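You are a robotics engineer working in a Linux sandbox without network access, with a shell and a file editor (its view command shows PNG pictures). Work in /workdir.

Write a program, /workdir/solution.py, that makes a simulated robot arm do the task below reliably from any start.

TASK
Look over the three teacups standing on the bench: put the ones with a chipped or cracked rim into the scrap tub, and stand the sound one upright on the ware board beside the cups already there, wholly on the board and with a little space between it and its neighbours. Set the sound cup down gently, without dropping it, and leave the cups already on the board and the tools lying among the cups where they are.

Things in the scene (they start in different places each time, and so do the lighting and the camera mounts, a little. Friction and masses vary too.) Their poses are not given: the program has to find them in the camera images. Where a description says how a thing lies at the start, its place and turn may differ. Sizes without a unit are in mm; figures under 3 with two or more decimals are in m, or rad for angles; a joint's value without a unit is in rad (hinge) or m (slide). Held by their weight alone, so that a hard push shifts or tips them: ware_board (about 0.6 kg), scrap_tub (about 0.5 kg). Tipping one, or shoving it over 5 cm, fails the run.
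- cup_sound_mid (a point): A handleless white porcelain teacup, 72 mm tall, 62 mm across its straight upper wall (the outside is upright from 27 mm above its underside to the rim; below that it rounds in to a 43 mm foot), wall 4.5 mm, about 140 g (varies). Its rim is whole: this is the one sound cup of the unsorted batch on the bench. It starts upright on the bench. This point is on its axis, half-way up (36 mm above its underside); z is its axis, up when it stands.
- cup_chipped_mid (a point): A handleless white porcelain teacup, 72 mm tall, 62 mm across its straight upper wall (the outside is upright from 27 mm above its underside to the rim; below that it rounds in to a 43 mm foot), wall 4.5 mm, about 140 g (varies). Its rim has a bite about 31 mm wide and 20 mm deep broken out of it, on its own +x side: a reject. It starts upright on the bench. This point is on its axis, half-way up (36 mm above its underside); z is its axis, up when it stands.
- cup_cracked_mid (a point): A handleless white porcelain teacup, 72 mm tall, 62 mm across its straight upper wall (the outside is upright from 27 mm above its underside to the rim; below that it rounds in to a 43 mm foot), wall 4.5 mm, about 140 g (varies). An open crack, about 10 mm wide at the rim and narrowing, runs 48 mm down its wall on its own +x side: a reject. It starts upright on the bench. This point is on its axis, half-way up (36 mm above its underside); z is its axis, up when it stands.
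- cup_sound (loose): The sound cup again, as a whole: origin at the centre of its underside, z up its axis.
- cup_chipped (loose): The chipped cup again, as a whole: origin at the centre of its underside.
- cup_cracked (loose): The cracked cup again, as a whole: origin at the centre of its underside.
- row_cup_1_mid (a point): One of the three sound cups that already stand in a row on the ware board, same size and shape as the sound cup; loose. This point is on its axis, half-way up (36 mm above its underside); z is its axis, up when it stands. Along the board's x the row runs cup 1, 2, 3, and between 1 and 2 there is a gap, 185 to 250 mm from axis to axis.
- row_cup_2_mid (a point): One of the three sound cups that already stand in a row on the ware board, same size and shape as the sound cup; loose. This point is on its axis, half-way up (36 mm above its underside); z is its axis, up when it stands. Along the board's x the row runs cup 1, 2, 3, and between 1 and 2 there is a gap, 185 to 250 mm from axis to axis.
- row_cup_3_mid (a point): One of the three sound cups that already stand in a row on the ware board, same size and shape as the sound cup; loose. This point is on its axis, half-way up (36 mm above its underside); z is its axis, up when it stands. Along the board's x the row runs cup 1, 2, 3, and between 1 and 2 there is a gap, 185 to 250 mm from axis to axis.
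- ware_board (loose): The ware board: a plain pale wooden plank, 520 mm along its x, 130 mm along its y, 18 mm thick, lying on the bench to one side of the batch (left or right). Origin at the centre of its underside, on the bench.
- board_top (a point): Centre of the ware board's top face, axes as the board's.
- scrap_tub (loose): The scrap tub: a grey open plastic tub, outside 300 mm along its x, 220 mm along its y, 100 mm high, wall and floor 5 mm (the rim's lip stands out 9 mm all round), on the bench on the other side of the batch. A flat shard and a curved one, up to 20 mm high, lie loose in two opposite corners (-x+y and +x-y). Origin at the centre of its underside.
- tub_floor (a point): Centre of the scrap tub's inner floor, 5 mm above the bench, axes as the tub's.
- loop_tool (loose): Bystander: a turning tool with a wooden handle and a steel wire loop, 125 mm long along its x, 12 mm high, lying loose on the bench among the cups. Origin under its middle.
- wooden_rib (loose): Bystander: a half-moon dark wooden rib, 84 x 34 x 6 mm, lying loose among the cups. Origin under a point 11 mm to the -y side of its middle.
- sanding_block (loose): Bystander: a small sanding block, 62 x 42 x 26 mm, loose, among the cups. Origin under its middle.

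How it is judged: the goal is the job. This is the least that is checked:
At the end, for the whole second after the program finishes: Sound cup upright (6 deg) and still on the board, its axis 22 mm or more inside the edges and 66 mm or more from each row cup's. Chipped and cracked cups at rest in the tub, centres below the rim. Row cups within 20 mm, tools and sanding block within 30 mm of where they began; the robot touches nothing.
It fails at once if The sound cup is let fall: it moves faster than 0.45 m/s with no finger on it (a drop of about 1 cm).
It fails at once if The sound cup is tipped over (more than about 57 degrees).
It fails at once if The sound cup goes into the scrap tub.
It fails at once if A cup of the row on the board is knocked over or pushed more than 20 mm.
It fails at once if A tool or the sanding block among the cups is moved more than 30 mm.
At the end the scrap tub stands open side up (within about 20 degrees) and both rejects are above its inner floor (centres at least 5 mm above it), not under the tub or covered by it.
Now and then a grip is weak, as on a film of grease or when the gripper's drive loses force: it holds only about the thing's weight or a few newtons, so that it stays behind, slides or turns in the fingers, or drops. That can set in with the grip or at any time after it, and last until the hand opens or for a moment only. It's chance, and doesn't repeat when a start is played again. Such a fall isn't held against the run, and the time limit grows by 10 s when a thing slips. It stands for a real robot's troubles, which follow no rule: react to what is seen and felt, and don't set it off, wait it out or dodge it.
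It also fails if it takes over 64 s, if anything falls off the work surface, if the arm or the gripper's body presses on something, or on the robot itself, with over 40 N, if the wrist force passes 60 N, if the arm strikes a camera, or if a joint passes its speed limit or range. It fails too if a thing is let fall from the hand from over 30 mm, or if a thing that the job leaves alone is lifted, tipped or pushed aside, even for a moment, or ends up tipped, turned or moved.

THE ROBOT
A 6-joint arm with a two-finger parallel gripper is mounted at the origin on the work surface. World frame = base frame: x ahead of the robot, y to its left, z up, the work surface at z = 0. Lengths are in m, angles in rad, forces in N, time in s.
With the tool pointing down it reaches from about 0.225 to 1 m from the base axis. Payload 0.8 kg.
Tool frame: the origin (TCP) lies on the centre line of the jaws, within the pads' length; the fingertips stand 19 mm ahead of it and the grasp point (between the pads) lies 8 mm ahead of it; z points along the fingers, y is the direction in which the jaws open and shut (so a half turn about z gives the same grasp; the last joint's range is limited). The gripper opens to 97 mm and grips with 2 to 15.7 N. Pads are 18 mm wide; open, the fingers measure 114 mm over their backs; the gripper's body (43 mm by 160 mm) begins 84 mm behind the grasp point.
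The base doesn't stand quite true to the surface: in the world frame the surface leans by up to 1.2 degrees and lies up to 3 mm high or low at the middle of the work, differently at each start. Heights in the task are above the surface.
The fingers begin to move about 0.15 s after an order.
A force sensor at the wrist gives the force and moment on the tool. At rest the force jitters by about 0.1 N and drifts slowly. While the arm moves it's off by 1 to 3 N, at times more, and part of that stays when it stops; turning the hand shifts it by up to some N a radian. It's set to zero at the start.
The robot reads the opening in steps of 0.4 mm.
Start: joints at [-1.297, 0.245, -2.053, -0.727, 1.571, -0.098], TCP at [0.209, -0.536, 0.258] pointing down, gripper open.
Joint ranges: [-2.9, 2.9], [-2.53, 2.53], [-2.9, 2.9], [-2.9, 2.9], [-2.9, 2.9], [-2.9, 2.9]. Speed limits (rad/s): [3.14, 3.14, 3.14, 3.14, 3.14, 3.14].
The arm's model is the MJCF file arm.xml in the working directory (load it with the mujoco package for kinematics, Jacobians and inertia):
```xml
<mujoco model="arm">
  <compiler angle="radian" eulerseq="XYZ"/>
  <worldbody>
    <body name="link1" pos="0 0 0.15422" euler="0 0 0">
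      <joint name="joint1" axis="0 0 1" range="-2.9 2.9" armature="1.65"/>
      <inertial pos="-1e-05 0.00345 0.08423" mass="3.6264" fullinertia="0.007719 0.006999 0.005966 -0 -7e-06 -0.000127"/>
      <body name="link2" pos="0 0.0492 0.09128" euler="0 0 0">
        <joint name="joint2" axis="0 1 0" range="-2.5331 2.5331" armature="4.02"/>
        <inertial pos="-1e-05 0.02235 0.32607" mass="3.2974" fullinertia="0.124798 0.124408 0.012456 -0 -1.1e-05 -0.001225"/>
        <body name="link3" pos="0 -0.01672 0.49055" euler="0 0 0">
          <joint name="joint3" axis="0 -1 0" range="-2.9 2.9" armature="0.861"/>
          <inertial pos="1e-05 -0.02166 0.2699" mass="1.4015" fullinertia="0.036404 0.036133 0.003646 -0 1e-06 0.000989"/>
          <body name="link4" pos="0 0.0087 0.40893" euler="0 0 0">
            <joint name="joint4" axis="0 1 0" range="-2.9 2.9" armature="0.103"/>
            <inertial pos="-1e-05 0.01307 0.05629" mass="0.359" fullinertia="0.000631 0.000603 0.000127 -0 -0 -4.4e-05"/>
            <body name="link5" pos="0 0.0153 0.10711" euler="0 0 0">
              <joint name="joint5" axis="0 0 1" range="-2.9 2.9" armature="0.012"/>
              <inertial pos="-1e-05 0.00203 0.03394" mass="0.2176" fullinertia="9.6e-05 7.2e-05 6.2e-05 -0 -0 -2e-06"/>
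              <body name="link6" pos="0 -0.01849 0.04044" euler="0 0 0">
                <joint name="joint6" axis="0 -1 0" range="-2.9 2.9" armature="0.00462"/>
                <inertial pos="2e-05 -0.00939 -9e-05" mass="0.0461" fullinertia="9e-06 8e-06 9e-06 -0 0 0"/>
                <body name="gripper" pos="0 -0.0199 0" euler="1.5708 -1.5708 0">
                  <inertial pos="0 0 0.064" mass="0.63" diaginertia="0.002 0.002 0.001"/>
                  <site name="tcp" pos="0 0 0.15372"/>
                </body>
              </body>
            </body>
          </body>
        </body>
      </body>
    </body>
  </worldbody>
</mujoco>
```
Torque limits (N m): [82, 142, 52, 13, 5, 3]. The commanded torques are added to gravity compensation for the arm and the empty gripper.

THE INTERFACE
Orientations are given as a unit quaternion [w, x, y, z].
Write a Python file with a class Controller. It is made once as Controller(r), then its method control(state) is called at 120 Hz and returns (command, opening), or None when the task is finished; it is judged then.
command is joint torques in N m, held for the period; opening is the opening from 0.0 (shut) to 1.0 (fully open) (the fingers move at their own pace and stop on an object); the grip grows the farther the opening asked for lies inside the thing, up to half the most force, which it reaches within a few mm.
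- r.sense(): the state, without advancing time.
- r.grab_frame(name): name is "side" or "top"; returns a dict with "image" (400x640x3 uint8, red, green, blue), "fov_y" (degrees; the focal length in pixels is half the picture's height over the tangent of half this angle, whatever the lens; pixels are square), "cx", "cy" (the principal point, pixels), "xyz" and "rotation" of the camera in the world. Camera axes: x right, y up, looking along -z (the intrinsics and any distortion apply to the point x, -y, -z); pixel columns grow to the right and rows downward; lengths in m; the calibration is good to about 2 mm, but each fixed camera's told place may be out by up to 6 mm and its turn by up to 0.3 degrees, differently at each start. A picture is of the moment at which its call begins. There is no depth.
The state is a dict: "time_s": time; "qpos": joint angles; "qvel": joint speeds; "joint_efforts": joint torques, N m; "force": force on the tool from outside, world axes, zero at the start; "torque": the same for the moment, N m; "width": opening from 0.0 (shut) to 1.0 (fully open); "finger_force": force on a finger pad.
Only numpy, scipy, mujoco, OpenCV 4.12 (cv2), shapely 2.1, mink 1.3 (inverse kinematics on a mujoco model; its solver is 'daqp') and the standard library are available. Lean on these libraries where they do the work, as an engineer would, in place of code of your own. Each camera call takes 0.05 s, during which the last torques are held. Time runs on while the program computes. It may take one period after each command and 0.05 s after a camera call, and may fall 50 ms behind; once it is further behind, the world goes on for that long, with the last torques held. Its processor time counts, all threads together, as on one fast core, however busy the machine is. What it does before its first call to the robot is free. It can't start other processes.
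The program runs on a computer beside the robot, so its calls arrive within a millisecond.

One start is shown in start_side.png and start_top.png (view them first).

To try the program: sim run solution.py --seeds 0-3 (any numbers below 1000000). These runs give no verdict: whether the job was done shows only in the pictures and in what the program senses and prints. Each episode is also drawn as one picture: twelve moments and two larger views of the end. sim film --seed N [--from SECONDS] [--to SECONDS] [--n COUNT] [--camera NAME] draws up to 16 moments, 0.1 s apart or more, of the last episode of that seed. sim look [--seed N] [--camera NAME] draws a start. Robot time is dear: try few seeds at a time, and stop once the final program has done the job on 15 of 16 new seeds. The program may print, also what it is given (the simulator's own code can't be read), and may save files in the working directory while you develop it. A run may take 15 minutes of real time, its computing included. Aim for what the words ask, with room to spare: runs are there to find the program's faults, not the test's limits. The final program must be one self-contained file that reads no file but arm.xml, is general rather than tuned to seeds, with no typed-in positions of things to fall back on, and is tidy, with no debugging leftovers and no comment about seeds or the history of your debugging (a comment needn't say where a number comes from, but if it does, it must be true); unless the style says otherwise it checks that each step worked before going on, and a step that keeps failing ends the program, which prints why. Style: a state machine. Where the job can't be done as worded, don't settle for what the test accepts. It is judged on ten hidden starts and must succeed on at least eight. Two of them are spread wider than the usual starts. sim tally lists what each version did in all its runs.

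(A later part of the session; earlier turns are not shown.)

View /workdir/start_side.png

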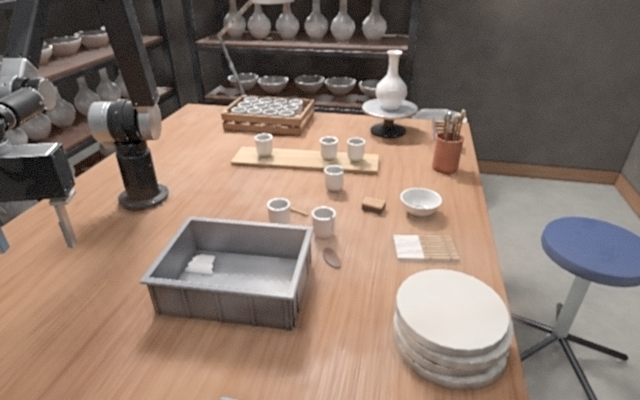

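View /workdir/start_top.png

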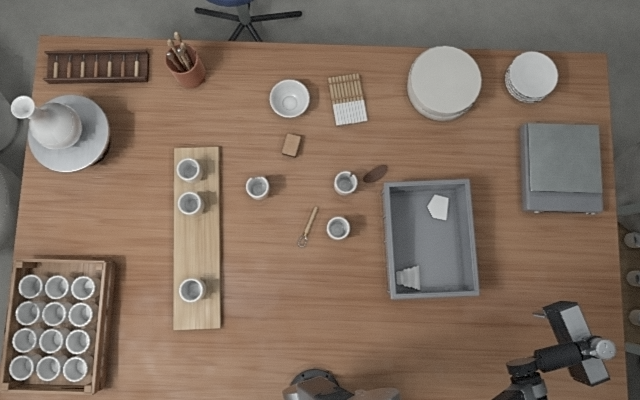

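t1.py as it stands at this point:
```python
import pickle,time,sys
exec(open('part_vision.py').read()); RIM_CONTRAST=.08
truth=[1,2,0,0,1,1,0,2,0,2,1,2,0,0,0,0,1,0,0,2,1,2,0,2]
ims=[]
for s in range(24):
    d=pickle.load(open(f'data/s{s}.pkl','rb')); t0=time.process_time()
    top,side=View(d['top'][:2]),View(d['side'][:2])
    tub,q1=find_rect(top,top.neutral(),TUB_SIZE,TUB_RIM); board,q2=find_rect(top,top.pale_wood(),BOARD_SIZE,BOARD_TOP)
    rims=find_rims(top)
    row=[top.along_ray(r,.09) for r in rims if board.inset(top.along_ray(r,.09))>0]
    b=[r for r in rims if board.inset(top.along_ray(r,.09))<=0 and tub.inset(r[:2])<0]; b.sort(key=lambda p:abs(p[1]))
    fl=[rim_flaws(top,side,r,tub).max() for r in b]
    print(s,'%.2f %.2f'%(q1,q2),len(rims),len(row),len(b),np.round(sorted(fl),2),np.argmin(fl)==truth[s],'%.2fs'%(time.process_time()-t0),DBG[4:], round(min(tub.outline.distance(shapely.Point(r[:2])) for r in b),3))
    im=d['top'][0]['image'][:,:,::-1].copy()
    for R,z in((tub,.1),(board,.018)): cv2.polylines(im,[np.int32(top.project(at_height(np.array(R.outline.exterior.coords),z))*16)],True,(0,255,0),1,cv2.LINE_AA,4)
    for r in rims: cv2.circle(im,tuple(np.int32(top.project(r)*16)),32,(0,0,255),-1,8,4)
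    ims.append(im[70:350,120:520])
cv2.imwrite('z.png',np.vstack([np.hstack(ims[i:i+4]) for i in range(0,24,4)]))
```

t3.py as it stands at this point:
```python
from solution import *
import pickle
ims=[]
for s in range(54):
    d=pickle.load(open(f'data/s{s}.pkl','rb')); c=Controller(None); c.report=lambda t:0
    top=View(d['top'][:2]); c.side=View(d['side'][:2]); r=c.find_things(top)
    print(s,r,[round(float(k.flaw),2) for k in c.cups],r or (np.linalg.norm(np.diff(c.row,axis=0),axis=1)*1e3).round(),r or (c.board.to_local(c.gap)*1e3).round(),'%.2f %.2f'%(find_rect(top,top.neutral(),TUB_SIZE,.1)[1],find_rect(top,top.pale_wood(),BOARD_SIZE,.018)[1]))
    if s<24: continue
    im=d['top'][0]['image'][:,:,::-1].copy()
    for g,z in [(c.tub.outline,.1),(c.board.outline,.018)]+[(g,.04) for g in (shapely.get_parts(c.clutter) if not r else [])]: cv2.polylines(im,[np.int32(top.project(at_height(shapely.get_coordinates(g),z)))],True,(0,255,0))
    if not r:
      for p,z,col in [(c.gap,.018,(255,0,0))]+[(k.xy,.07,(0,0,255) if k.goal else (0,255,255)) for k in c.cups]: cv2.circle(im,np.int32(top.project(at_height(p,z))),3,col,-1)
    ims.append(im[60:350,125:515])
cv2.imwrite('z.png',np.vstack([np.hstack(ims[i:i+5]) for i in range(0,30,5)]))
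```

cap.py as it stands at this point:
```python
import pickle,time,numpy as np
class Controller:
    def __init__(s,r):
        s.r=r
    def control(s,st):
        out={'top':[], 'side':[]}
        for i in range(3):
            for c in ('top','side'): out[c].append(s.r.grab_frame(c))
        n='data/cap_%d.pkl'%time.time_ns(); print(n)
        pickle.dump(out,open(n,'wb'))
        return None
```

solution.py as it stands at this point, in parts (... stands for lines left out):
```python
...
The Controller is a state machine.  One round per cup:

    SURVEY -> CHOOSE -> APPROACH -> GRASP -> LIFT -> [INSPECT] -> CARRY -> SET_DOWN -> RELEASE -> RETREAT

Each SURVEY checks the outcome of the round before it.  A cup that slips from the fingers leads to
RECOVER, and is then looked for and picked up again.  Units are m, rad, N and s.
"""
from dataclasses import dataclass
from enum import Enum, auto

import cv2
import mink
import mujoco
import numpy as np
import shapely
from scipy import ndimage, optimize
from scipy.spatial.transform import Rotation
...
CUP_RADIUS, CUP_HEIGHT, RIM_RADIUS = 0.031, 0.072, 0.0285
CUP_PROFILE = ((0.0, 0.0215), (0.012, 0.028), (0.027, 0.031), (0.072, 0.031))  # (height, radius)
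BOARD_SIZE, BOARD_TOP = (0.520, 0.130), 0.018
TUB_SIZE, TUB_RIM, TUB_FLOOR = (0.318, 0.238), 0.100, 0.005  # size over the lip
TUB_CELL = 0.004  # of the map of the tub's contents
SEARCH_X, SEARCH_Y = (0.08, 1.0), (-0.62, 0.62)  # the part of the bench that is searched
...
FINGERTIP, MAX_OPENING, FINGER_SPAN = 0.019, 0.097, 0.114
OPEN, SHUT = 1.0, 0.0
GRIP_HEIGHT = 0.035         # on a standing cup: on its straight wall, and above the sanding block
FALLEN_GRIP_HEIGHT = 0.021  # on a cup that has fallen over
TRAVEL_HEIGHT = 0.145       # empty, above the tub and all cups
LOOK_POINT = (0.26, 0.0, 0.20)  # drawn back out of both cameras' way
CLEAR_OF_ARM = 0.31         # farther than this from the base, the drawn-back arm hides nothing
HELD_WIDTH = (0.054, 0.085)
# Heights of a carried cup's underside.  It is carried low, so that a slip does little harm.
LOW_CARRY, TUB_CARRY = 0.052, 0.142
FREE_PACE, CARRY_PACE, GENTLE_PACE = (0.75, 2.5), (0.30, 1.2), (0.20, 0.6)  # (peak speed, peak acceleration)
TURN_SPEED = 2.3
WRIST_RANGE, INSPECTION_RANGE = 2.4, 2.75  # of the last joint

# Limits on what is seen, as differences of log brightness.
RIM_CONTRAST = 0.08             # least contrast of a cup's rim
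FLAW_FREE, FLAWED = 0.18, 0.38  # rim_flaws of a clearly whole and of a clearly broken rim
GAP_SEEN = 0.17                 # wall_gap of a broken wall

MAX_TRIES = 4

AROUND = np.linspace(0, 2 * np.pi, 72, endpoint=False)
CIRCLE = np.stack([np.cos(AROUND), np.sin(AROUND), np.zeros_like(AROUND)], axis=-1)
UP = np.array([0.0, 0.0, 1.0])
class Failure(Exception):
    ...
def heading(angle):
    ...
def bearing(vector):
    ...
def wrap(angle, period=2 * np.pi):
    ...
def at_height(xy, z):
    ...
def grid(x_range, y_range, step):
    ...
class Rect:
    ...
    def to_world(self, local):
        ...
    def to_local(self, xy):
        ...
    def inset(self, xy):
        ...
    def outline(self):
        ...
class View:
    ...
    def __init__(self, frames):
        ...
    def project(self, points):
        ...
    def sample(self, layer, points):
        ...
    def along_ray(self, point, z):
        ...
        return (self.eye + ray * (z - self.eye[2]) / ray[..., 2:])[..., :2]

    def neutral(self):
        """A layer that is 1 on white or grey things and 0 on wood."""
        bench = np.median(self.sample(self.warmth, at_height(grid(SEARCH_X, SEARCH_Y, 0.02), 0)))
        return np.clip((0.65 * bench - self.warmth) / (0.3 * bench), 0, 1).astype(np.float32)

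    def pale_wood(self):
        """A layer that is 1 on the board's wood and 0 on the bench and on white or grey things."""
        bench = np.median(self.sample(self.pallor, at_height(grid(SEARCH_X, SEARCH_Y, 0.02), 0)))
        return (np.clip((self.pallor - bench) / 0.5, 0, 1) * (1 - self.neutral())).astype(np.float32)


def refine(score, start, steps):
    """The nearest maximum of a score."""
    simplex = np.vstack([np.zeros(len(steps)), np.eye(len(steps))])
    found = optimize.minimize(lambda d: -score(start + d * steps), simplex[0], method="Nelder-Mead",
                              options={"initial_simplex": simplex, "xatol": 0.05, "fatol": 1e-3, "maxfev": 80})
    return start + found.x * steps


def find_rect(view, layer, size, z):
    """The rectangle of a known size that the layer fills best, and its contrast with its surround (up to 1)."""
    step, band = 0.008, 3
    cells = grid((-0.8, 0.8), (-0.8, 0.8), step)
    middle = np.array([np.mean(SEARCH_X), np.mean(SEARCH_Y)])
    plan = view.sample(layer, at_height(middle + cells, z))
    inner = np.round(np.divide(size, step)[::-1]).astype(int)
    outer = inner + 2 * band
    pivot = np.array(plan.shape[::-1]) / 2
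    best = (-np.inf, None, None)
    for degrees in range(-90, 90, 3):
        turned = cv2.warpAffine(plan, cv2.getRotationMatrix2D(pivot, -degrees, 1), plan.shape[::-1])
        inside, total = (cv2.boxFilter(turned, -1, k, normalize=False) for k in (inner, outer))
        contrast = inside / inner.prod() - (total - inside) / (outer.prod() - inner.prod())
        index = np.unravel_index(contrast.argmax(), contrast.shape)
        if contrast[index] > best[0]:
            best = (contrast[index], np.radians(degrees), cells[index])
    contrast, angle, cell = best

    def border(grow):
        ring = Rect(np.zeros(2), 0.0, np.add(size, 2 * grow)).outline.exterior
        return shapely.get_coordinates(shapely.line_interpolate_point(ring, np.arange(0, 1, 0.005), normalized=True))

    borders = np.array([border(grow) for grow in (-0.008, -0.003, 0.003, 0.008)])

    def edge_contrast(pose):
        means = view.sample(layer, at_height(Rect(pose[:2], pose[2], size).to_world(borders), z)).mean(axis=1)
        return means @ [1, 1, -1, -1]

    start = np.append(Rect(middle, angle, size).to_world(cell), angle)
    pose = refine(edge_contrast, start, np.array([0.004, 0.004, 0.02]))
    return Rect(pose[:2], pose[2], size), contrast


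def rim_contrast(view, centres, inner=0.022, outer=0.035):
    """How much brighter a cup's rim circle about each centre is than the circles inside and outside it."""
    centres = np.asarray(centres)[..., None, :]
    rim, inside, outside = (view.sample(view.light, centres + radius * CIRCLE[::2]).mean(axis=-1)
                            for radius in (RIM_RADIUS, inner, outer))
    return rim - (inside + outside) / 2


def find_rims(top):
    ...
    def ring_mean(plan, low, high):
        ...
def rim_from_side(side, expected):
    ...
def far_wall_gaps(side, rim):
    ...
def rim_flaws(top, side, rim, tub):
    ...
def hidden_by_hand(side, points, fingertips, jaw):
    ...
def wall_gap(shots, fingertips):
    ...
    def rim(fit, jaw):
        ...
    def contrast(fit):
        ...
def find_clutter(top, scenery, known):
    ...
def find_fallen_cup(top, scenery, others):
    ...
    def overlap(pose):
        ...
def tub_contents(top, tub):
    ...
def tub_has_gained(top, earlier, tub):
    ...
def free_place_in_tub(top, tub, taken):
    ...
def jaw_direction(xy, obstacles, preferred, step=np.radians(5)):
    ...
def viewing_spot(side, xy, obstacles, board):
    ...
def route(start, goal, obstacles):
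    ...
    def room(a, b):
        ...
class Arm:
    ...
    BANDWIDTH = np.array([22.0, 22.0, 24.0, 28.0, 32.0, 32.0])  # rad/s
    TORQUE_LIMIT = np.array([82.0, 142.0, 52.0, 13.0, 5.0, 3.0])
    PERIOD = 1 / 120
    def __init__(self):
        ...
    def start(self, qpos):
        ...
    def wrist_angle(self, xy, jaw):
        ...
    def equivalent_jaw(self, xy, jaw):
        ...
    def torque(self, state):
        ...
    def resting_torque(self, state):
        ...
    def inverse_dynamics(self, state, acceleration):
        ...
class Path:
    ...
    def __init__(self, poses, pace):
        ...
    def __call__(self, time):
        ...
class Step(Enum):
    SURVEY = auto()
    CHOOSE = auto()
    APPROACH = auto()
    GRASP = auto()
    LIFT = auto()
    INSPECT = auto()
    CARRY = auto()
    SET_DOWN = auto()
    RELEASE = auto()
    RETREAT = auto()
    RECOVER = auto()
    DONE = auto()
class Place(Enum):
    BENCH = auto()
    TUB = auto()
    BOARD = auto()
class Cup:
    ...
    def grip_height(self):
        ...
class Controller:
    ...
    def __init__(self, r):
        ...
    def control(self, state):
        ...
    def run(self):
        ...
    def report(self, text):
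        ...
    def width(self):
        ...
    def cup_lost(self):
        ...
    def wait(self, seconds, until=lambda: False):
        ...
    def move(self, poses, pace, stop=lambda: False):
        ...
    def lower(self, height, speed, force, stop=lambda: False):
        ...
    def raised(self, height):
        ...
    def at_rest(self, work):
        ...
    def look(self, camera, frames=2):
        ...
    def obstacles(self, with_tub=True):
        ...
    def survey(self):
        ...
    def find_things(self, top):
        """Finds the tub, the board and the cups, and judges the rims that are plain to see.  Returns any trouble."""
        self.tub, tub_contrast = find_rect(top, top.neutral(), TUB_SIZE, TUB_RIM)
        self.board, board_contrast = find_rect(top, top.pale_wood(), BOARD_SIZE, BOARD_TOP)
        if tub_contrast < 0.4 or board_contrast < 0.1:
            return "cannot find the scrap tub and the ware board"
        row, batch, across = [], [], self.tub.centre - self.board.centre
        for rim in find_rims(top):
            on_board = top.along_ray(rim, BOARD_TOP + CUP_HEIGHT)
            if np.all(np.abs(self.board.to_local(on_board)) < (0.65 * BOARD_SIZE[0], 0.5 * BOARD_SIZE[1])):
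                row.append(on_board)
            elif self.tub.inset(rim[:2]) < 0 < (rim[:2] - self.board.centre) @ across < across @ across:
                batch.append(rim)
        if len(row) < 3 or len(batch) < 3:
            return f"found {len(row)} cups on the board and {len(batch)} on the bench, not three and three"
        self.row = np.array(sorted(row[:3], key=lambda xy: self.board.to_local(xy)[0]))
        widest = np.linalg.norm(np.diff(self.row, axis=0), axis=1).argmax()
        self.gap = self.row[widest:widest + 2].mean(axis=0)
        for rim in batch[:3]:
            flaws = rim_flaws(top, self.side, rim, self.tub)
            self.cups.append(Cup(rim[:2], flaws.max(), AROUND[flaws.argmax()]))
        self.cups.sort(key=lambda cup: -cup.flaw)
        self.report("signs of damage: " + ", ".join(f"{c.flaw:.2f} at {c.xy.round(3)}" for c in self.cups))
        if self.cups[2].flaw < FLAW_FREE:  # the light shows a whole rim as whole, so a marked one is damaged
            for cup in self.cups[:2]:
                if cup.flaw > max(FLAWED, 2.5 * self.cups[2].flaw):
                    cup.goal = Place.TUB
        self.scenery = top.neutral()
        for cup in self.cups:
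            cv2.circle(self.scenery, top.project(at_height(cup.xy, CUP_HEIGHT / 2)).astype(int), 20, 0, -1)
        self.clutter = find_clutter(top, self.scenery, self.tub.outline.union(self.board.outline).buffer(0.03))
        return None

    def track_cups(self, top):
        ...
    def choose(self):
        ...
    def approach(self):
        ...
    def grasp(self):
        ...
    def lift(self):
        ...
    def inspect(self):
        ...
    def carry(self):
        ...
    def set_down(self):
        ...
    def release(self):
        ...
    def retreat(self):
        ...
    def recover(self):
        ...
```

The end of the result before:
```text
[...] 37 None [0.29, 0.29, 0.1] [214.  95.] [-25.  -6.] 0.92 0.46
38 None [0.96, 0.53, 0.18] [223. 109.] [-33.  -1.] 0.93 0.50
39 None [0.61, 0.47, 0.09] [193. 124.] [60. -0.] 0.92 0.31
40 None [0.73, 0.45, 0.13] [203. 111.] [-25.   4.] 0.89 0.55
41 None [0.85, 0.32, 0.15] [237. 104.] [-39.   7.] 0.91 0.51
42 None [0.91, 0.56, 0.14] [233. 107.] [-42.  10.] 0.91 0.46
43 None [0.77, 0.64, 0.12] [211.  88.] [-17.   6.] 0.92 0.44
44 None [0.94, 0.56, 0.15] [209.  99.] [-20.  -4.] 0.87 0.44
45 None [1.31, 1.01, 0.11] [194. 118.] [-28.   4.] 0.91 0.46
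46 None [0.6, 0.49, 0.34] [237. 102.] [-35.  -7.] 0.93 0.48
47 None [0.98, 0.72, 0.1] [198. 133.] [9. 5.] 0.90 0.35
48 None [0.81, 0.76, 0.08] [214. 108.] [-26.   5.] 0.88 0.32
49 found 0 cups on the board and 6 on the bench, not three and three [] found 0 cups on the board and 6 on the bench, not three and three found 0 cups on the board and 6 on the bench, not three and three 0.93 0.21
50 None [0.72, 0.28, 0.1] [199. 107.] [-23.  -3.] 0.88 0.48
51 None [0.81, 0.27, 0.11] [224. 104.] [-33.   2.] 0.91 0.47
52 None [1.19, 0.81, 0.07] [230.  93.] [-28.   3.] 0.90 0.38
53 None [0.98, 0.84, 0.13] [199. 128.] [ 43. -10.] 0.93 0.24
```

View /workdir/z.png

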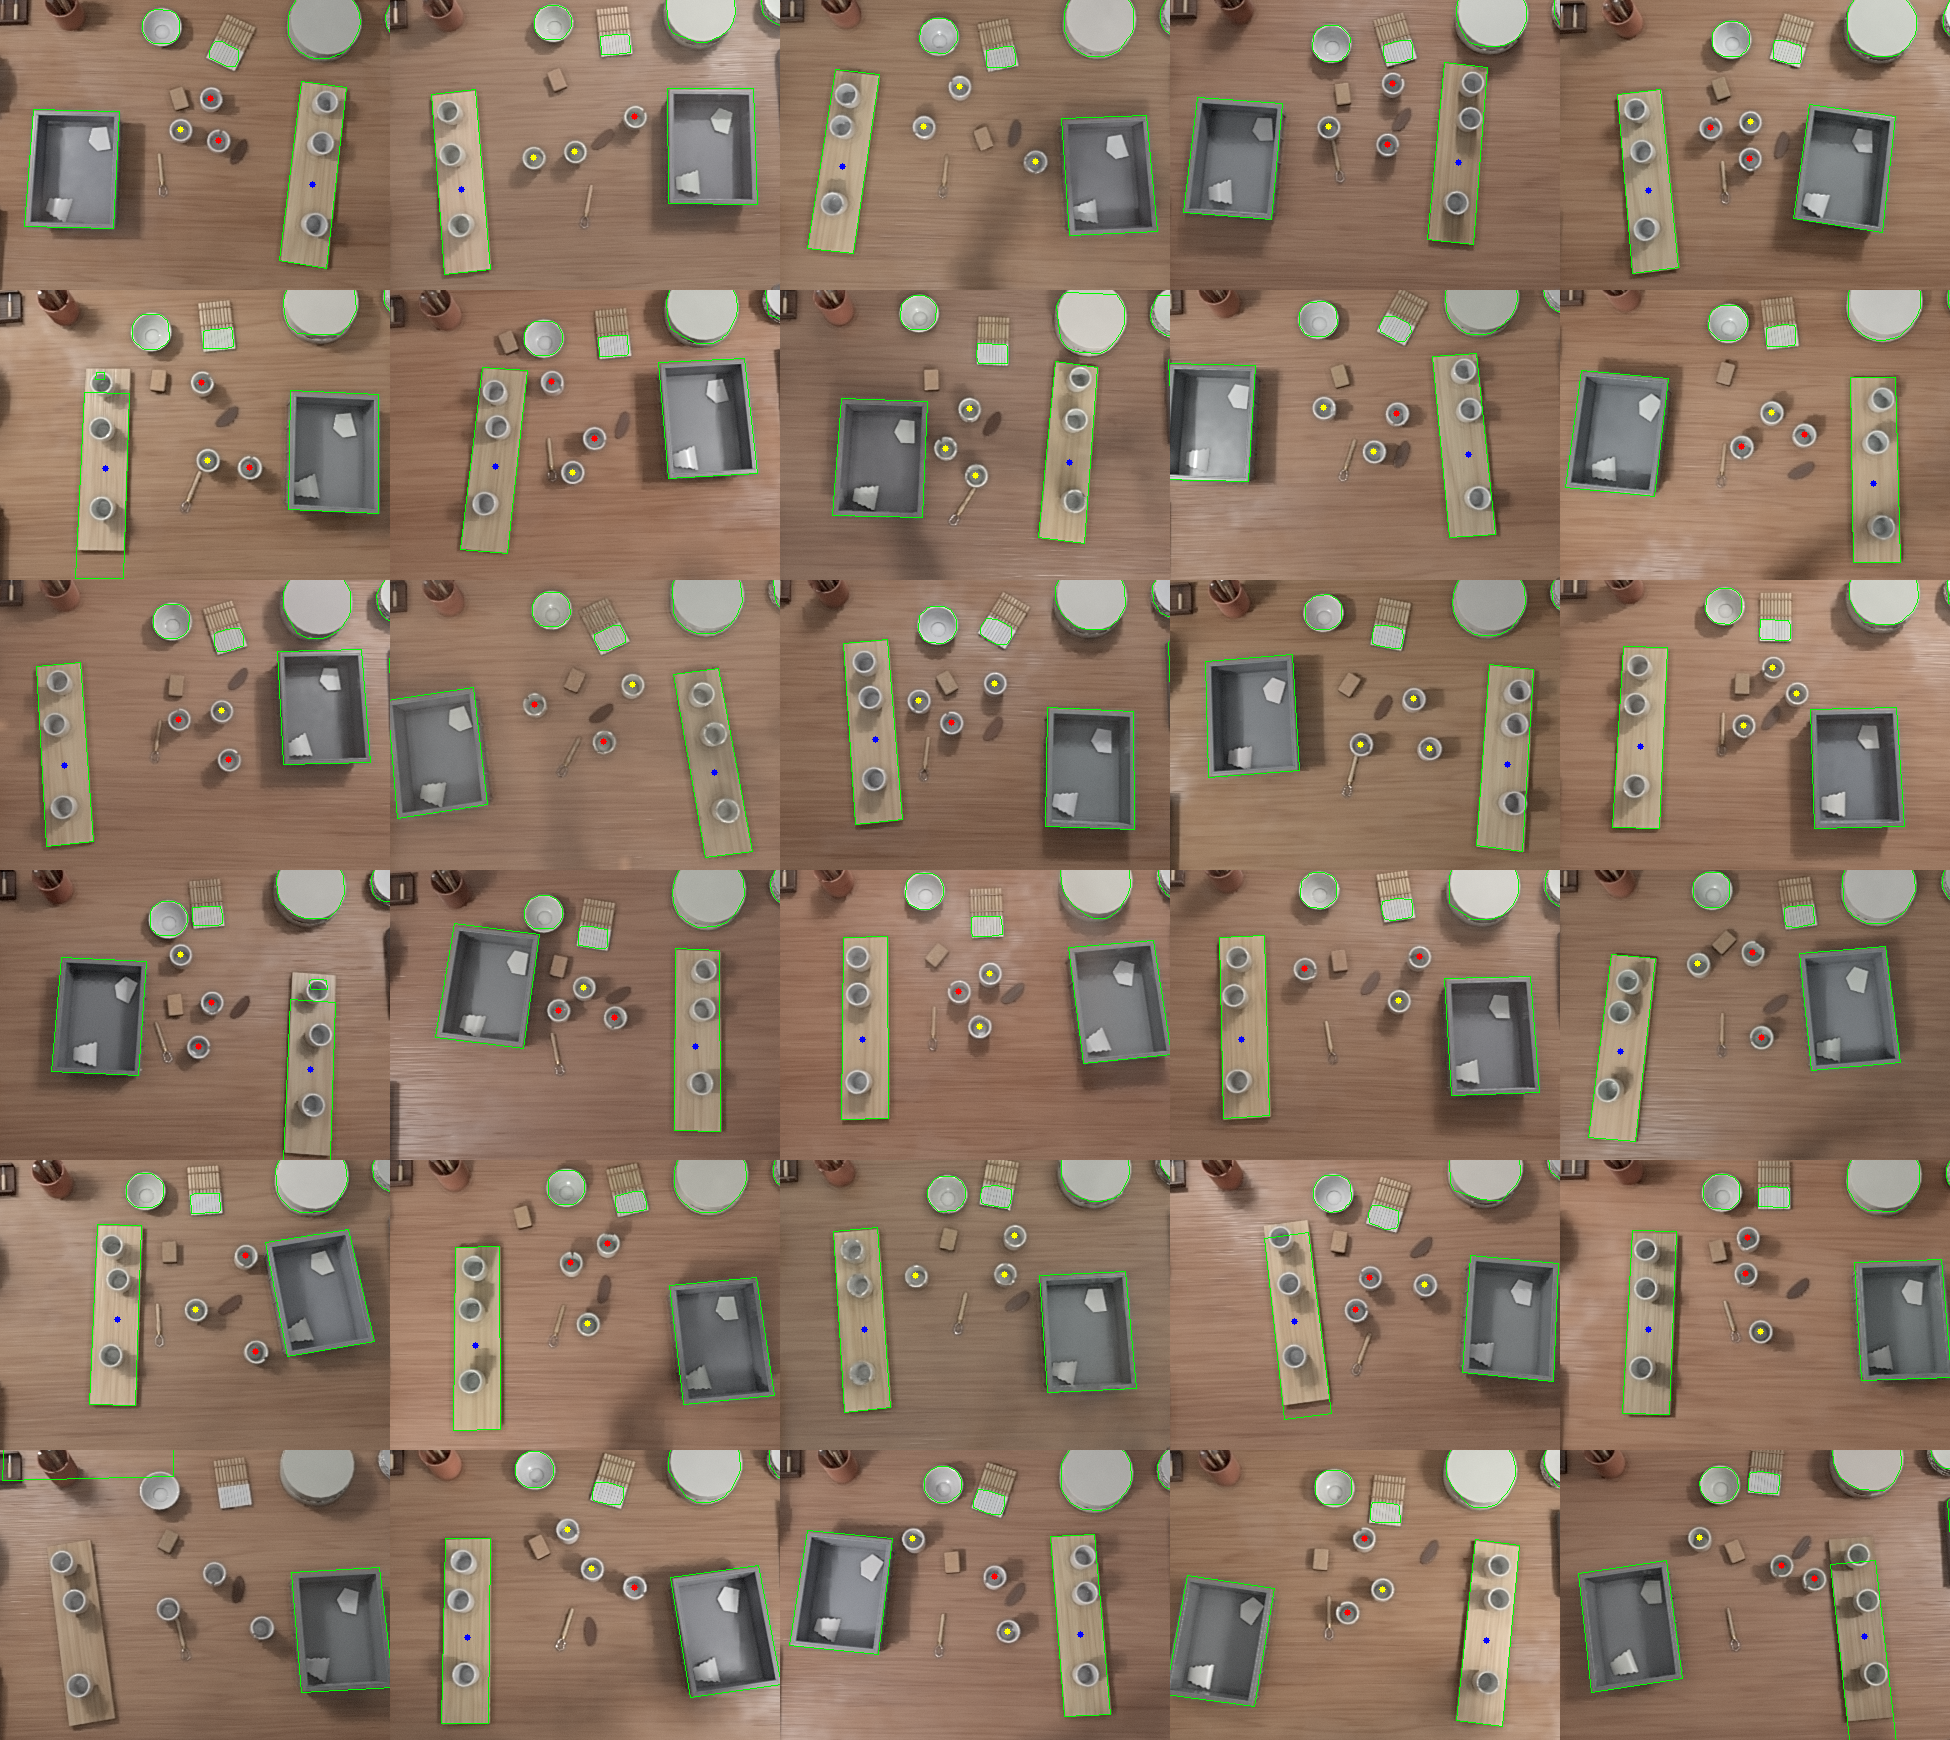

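```bash
cd /workdir; python - <<'E'
v=open('part_vision.py').read()
a=v.index("    def pale_wood"); b=v.index("def refine"); v=v[:a].rstrip()+"\n\n\n"+v[b:]
a=v.index("def find_rect"); b=v.index("def rim_contrast")
v=v[:a]+'''def fit_edges(view, layer, size, z, guesses):
    """The rectangle, from the best of some guesses (x, y, angle), whose edges show best, and their contrast."""
    ring = Rect(np.zeros(2), 0.0, size).outline.exterior
    border = shapely.get_coordinates(shapely.line_interpolate_point(ring, np.arange(0, 1, 0.005), normalized=True))
    borders = np.array([border * (1 + 2 * grow / np.array(size)) for grow in (-0.009, -0.003, 0.003, 0.009)])

    def contrast(pose):
        values = view.sample(layer, at_height(Rect(pose[:2], pose[2], size).to_world(borders), z))
        return np.mean(np.tanh(2 * (values[:2].mean(axis=0) - values[2:].mean(axis=0))))

    pose = refine(contrast, max(guesses, key=contrast), np.array([0.004, 0.004, 0.02]))
    return Rect(pose[:2], pose[2], size), contrast(pose)


def find_tub(top):
    """The grey rectangle of the tub's size with most wood round it, and the contrast of its edges."""
    step, band = 0.008, 3
    cells = grid((-0.8, 0.8), (-0.8, 0.8), step)
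    middle = np.array([np.mean(SEARCH_X), np.mean(SEARCH_Y)])
    neutral = top.neutral()
    plan = top.sample(neutral, at_height(middle + cells, TUB_RIM))
    inner = np.round(np.divide(TUB_SIZE, step)[::-1]).astype(int)
    outer = inner + 2 * band
    pivot = np.array(plan.shape[::-1]) / 2
    matches = []
    for degrees in range(-90, 90, 3):
        turned = cv2.warpAffine(plan, cv2.getRotationMatrix2D(pivot, -degrees, 1), plan.shape[::-1])
        inside, total = (cv2.boxFilter(turned, -1, k, normalize=False) for k in (inner, outer))
        match = inside / inner.prod() - (total - inside) / (outer.prod() - inner.prod())
        cell, angle = cells[np.unravel_index(match.argmax(), match.shape)], np.radians(degrees)
        matches.append((match.max(), *Rect(middle, angle, TUB_SIZE).to_world(cell), angle))
    return fit_edges(top, neutral, TUB_SIZE, TUB_RIM, [np.array(max(matches)[1:])])


def find_board(top, rims):
    """Three cups in a row with a gap after the first, the pale plank under them, and the contrast of its edges."""
    best = (None, None, 0.0)
    for row in itertools.permutations([top.along_ray(rim, BOARD_TOP + CUP_HEIGHT) for rim in rims], 3):
        gap, pitch = np.linalg.norm(np.diff(row, axis=0), axis=1)
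        line = Rect((row[0] + row[2]) / 2, bearing(row[2] - row[0]), BOARD_SIZE)
        if 0.17 < gap < 0.27 and pitch < 0.17 and line.inset(row[1]) > 0.025 and line.to_local(row[1])[0] > 0:
            guesses = [np.append(line.to_world(shift), line.angle + turn) for turn in (-0.07, -0.035, 0, 0.035, 0.07)
                       for shift in grid((-0.06, 0.031), (-0.016, 0.017), 0.008).reshape(-1, 2)]
            board, contrast = fit_edges(top, top.pallor, BOARD_SIZE, BOARD_TOP, guesses)
            if contrast > best[2]:
                best = (np.array(row), board, contrast)
    return best


'''+v[b:]
v=v.replace("from dataclasses","import itertools\nfrom dataclasses")
open('part_vision.py','w').write(v)
s=open('part_rest.py').read()
a=s.index("        self.tub, tub_contrast"); b=s.index("        for rim in batch[:3]")
s=s[:a]+'''        self.tub, contrast = find_tub(top)
        if contrast < EDGE_CONTRAST:
            return "cannot find the scrap tub"
        rims = [rim for rim in find_rims(top) if self.tub.inset(rim[:2]) < 0][:9]
        self.row, self.board, contrast = find_board(top, rims)
        if contrast < EDGE_CONTRAST:
            return "cannot find the ware board with its row of cups"
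        self.gap = self.row[:2].mean(axis=0)
        across = self.tub.centre - self.board.centre
        batch = [rim for rim in rims
                 if self.board.inset(rim[:2]) < 0 < (rim[:2] - self.board.centre) @ across < across @ across]
        if len(batch) < 3:
            return f"found only {len(batch)} cups between the board and the tub"
'''+s[b:]
open('part_rest.py','w').write(s)
v=open('part_vision.py').read().replace("RIM_CONTRAST = 0.08 ","EDGE_CONTRAST = 0.2             # least contrast of the tub's and the board's edges\nRIM_CONTRAST = 0.08 ");open('part_vision.py','w').write(v)
t=open('t3.py').read()
t=t.replace("find_rect(top,top.neutral(),TUB_SIZE,.1)[1],find_rect(top,top.pale_wood(),BOARD_SIZE,.018)[1]))","find_tub(top)[1],find_board(top,find_rims(top))[2]),'false',round(find_board(top,[r for r in find_rims(top) if np.linalg.norm(top.along_ray(r,.09)-c.row[0])>.02])[2],2),len(find_rims(top)),'%.2fs'%dt)").replace("r=c.find_things(top)","t0=time.time();r=c.find_things(top);dt=time.time()-t0").replace("import pickle","import pickle,time")
open('t3.py','w').write(t)
E
cat part_vision.py part_rest.py > solution.py; python t3.py
```

View /workdir/z.png

```text
0 None [0.81, 0.47, 0.09] [207. 117.] [-35.  -1.] 0.96 0.77 false 0.0 6 0.17s
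1 None [0.51, 0.41, 0.08] [215. 120.] [-34.  -4.] 0.92 0.87 false 0.0 6 0.18s
2 None [0.45, 0.35, 0.14] [212. 121.] [-28.   3.] 0.95 0.83 false 0.0 6 0.18s
3 None [0.67, 0.44, 0.08] [223. 101.] [-24.  -1.] 0.91 0.84 false 0.0 6 0.17s
4 None [0.54, 0.53, 0.47] [211.  98.] [-16.  -1.] 0.96 0.67 false 0.0 6 0.18s
5 None [0.6, 0.46, 0.13] [211. 124.] [-34.   5.] 0.96 0.82 false 0.06 6 0.20s
6 None [0.55, 0.4, 0.2] [220. 120.] [-40.   1.] 0.88 0.83 false 0.0 6 0.18s
7 None [0.8, 0.68, 0.1] [196. 118.] [-30.   1.] 0.94 0.76 false 0.2 6 0.21s
8 None [0.74, 0.39, 0.11] [205. 111.] [-33.   0.] 0.91 0.87 false 0.0 6 0.18s
9 None [0.62, 0.31, 0.12] [217. 113.] [-22.   3.] 0.96 0.84 false 0.21 6 0.22s
10 None [0.64, 0.48, 0.09] [217.  97.] [-21.  -8.] 0.96 0.77 false 0.0 6 0.16s
11 None [0.82, 0.77, 0.21] [208. 120.] [-35.   5.] 0.92 0.80 false 0.0 6 0.16s
12 None [0.61, 0.6, 0.07] [212. 110.] [-19.   2.] 0.94 0.81 false 0.18 6 0.22s
13 None [0.49, 0.48, 0.1] [240. 117.] [-35.   9.] 0.73 0.81 false 0.0 6 0.17s
14 None [1.24, 0.85, 0.08] [222.  89.] [-24.   7.] 0.96 0.83 false 0.0 6 0.16s
15 None [0.55, 0.34, 0.1] [239. 107.] [-31.  -1.] 0.95 0.76 false 0.0 6 0.17s
16 None [1.36, 1.28, 0.06] [227. 113.] [-40.  -0.] 0.97 0.79 false 0.06 6 0.19s
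17 None [0.59, 0.41, 0.1] [213. 119.] [-30.  -6.] 0.94 0.73 false 0.09 6 0.19s
18 None [0.93, 0.48, 0.44] [212.  98.] [-29.   4.] 0.93 0.74 false 0.0 6 0.17s
19 None [0.93, 0.8, 0.12] [208. 121.] [-38.   3.] 0.87 0.58 false 0.08 7 0.19s
20 None [0.8, 0.61, 0.12] [241. 111.] [-40.   0.] 0.97 0.77 false 0.16 6 0.19s
21 None [0.87, 0.8, 0.08] [235. 106.] [-34.   5.] 0.96 0.71 false 0.07 6 0.19s
22 None [0.72, 0.6, 0.07] [226. 117.] [-42.  -7.] 0.95 0.86 false 0.0 6 0.17s
23 None [0.47, 0.24, 0.07] [214.  94.] [-26.   3.] 0.90 0.79 false 0.11 6 0.21s
24 None [0.98, 0.52, 0.09] [221. 116.] [-36.  -1.] 0.92 0.86 false 0.0 6 0.19s
25 None [0.87, 0.25, 0.08] [196. 121.] [-27.   0.] 0.92 0.81 false 0.09 6 0.25s
26 None [1.08, 0.91, 0.52] [213.  91.] [-19.   1.] 0.94 0.78 false 0.0 6 0.20s
27 None [0.98, 0.64, 0.09] [238. 103.] [-32.  -3.] 0.93 0.71 false 0.0 6 0.18s
28 None [0.63, 0.5, 0.12] [213. 121.] [-34.  -2.] 0.96 0.85 false 0.19 6 0.29s
29 None [0.78, 0.76, 0.14] [215. 126.] [-34.  -3.] 0.91 0.78 false 0.0 7 0.19s
30 None [0.55, 0.49, 0.09] [209. 100.] [-27.  -4.] 0.95 0.81 false 0.0 6 0.23s
31 None [1.09, 0.61, 0.25] [227. 123.] [-37.  -5.] 0.96 0.85 false 0.0 6 0.18s
32 None [0.6, 0.17, 0.14] [241. 112.] [-34. -12.] 0.90 0.84 false 0.1 6 0.22s
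33 None [0.54, 0.46, 0.11] [227. 120.] [-44.   5.] 0.93 0.77 false 0.1 6 0.23s
34 None [0.78, 0.6, 0.12] [227. 121.] [-40.   1.] 0.89 0.79 false 0.0 6 0.18s
35 None [0.95, 0.9, 0.17] [206. 114.] [-34.  -1.] 0.91 0.67 false 0.0 6 0.19s
36 None [0.82, 0.28, 0.09] [222. 101.] [-27.  -8.] 0.95 0.80 false 0.14 6 0.36s
37 None [0.29, 0.29, 0.1] [214.  95.] [-25.  -5.] 0.96 0.83 false 0.0 6 0.20s
38 None [0.96, 0.53, 0.18] [223. 109.] [-32.  -1.] 0.96 0.82 false 0.0 6 0.20s
39 None [0.61, 0.47, 0.09] [193. 124.] [-25.  -1.] 0.95 0.80 false 0.0 7 0.23s
40 None [0.73, 0.45, 0.13] [203. 111.] [-25.   4.] 0.95 0.83 false 0.14 6 0.24s
41 None [0.85, 0.32, 0.15] [237. 104.] [-38.   8.] 0.93 0.82 false 0.0 6 0.21s
42 None [0.91, 0.56, 0.14] [233. 107.] [-42.   9.] 0.94 0.81 false 0.0 6 0.20s
43 None [0.77, 0.64, 0.12] [211.  88.] [-18.   6.] 0.94 0.80 false 0.09 6 0.26s
44 None [0.94, 0.56, 0.15] [209.  99.] [-20.  -3.] 0.88 0.82 false 0.0 6 0.22s
45 None [1.31, 1.01, 0.11] [194. 118.] [-29.   4.] 0.93 0.82 false 0.16 6 0.23s
46 None [0.6, 0.49, 0.34] [237. 102.] [-34.  -6.] 0.96 0.82 false 0.18 7 0.23s
47 None [0.98, 0.72, 0.1] [198. 133.] [-31.   6.] 0.92 0.80 false 0.1 6 0.38s
48 None [0.81, 0.76, 0.08] [214. 108.] [-24.   7.] 0.87 0.76 false 0.11 8 0.39s
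49 None [0.95, 0.75, 0.14] [231. 117.] [-39.  -3.] 0.94 0.69 false 0.0 6 0.31s
50 None [0.72, 0.28, 0.1] [199. 107.] [-23.  -3.] 0.92 0.85 false 0.0 6 0.32s
51 None [0.81, 0.27, 0.11] [224. 104.] [-33.   2.] 0.94 0.87 false 0.0 6 0.32s
52 None [1.19, 0.81, 0.07] [230.  93.] [-28.   2.] 0.91 0.82 false 0.0 6 0.30s
53 None [0.98, 0.84, 0.13] [199. 128.] [-31. -11.] 0.96 0.63 false 0.12 6 0.28s
```

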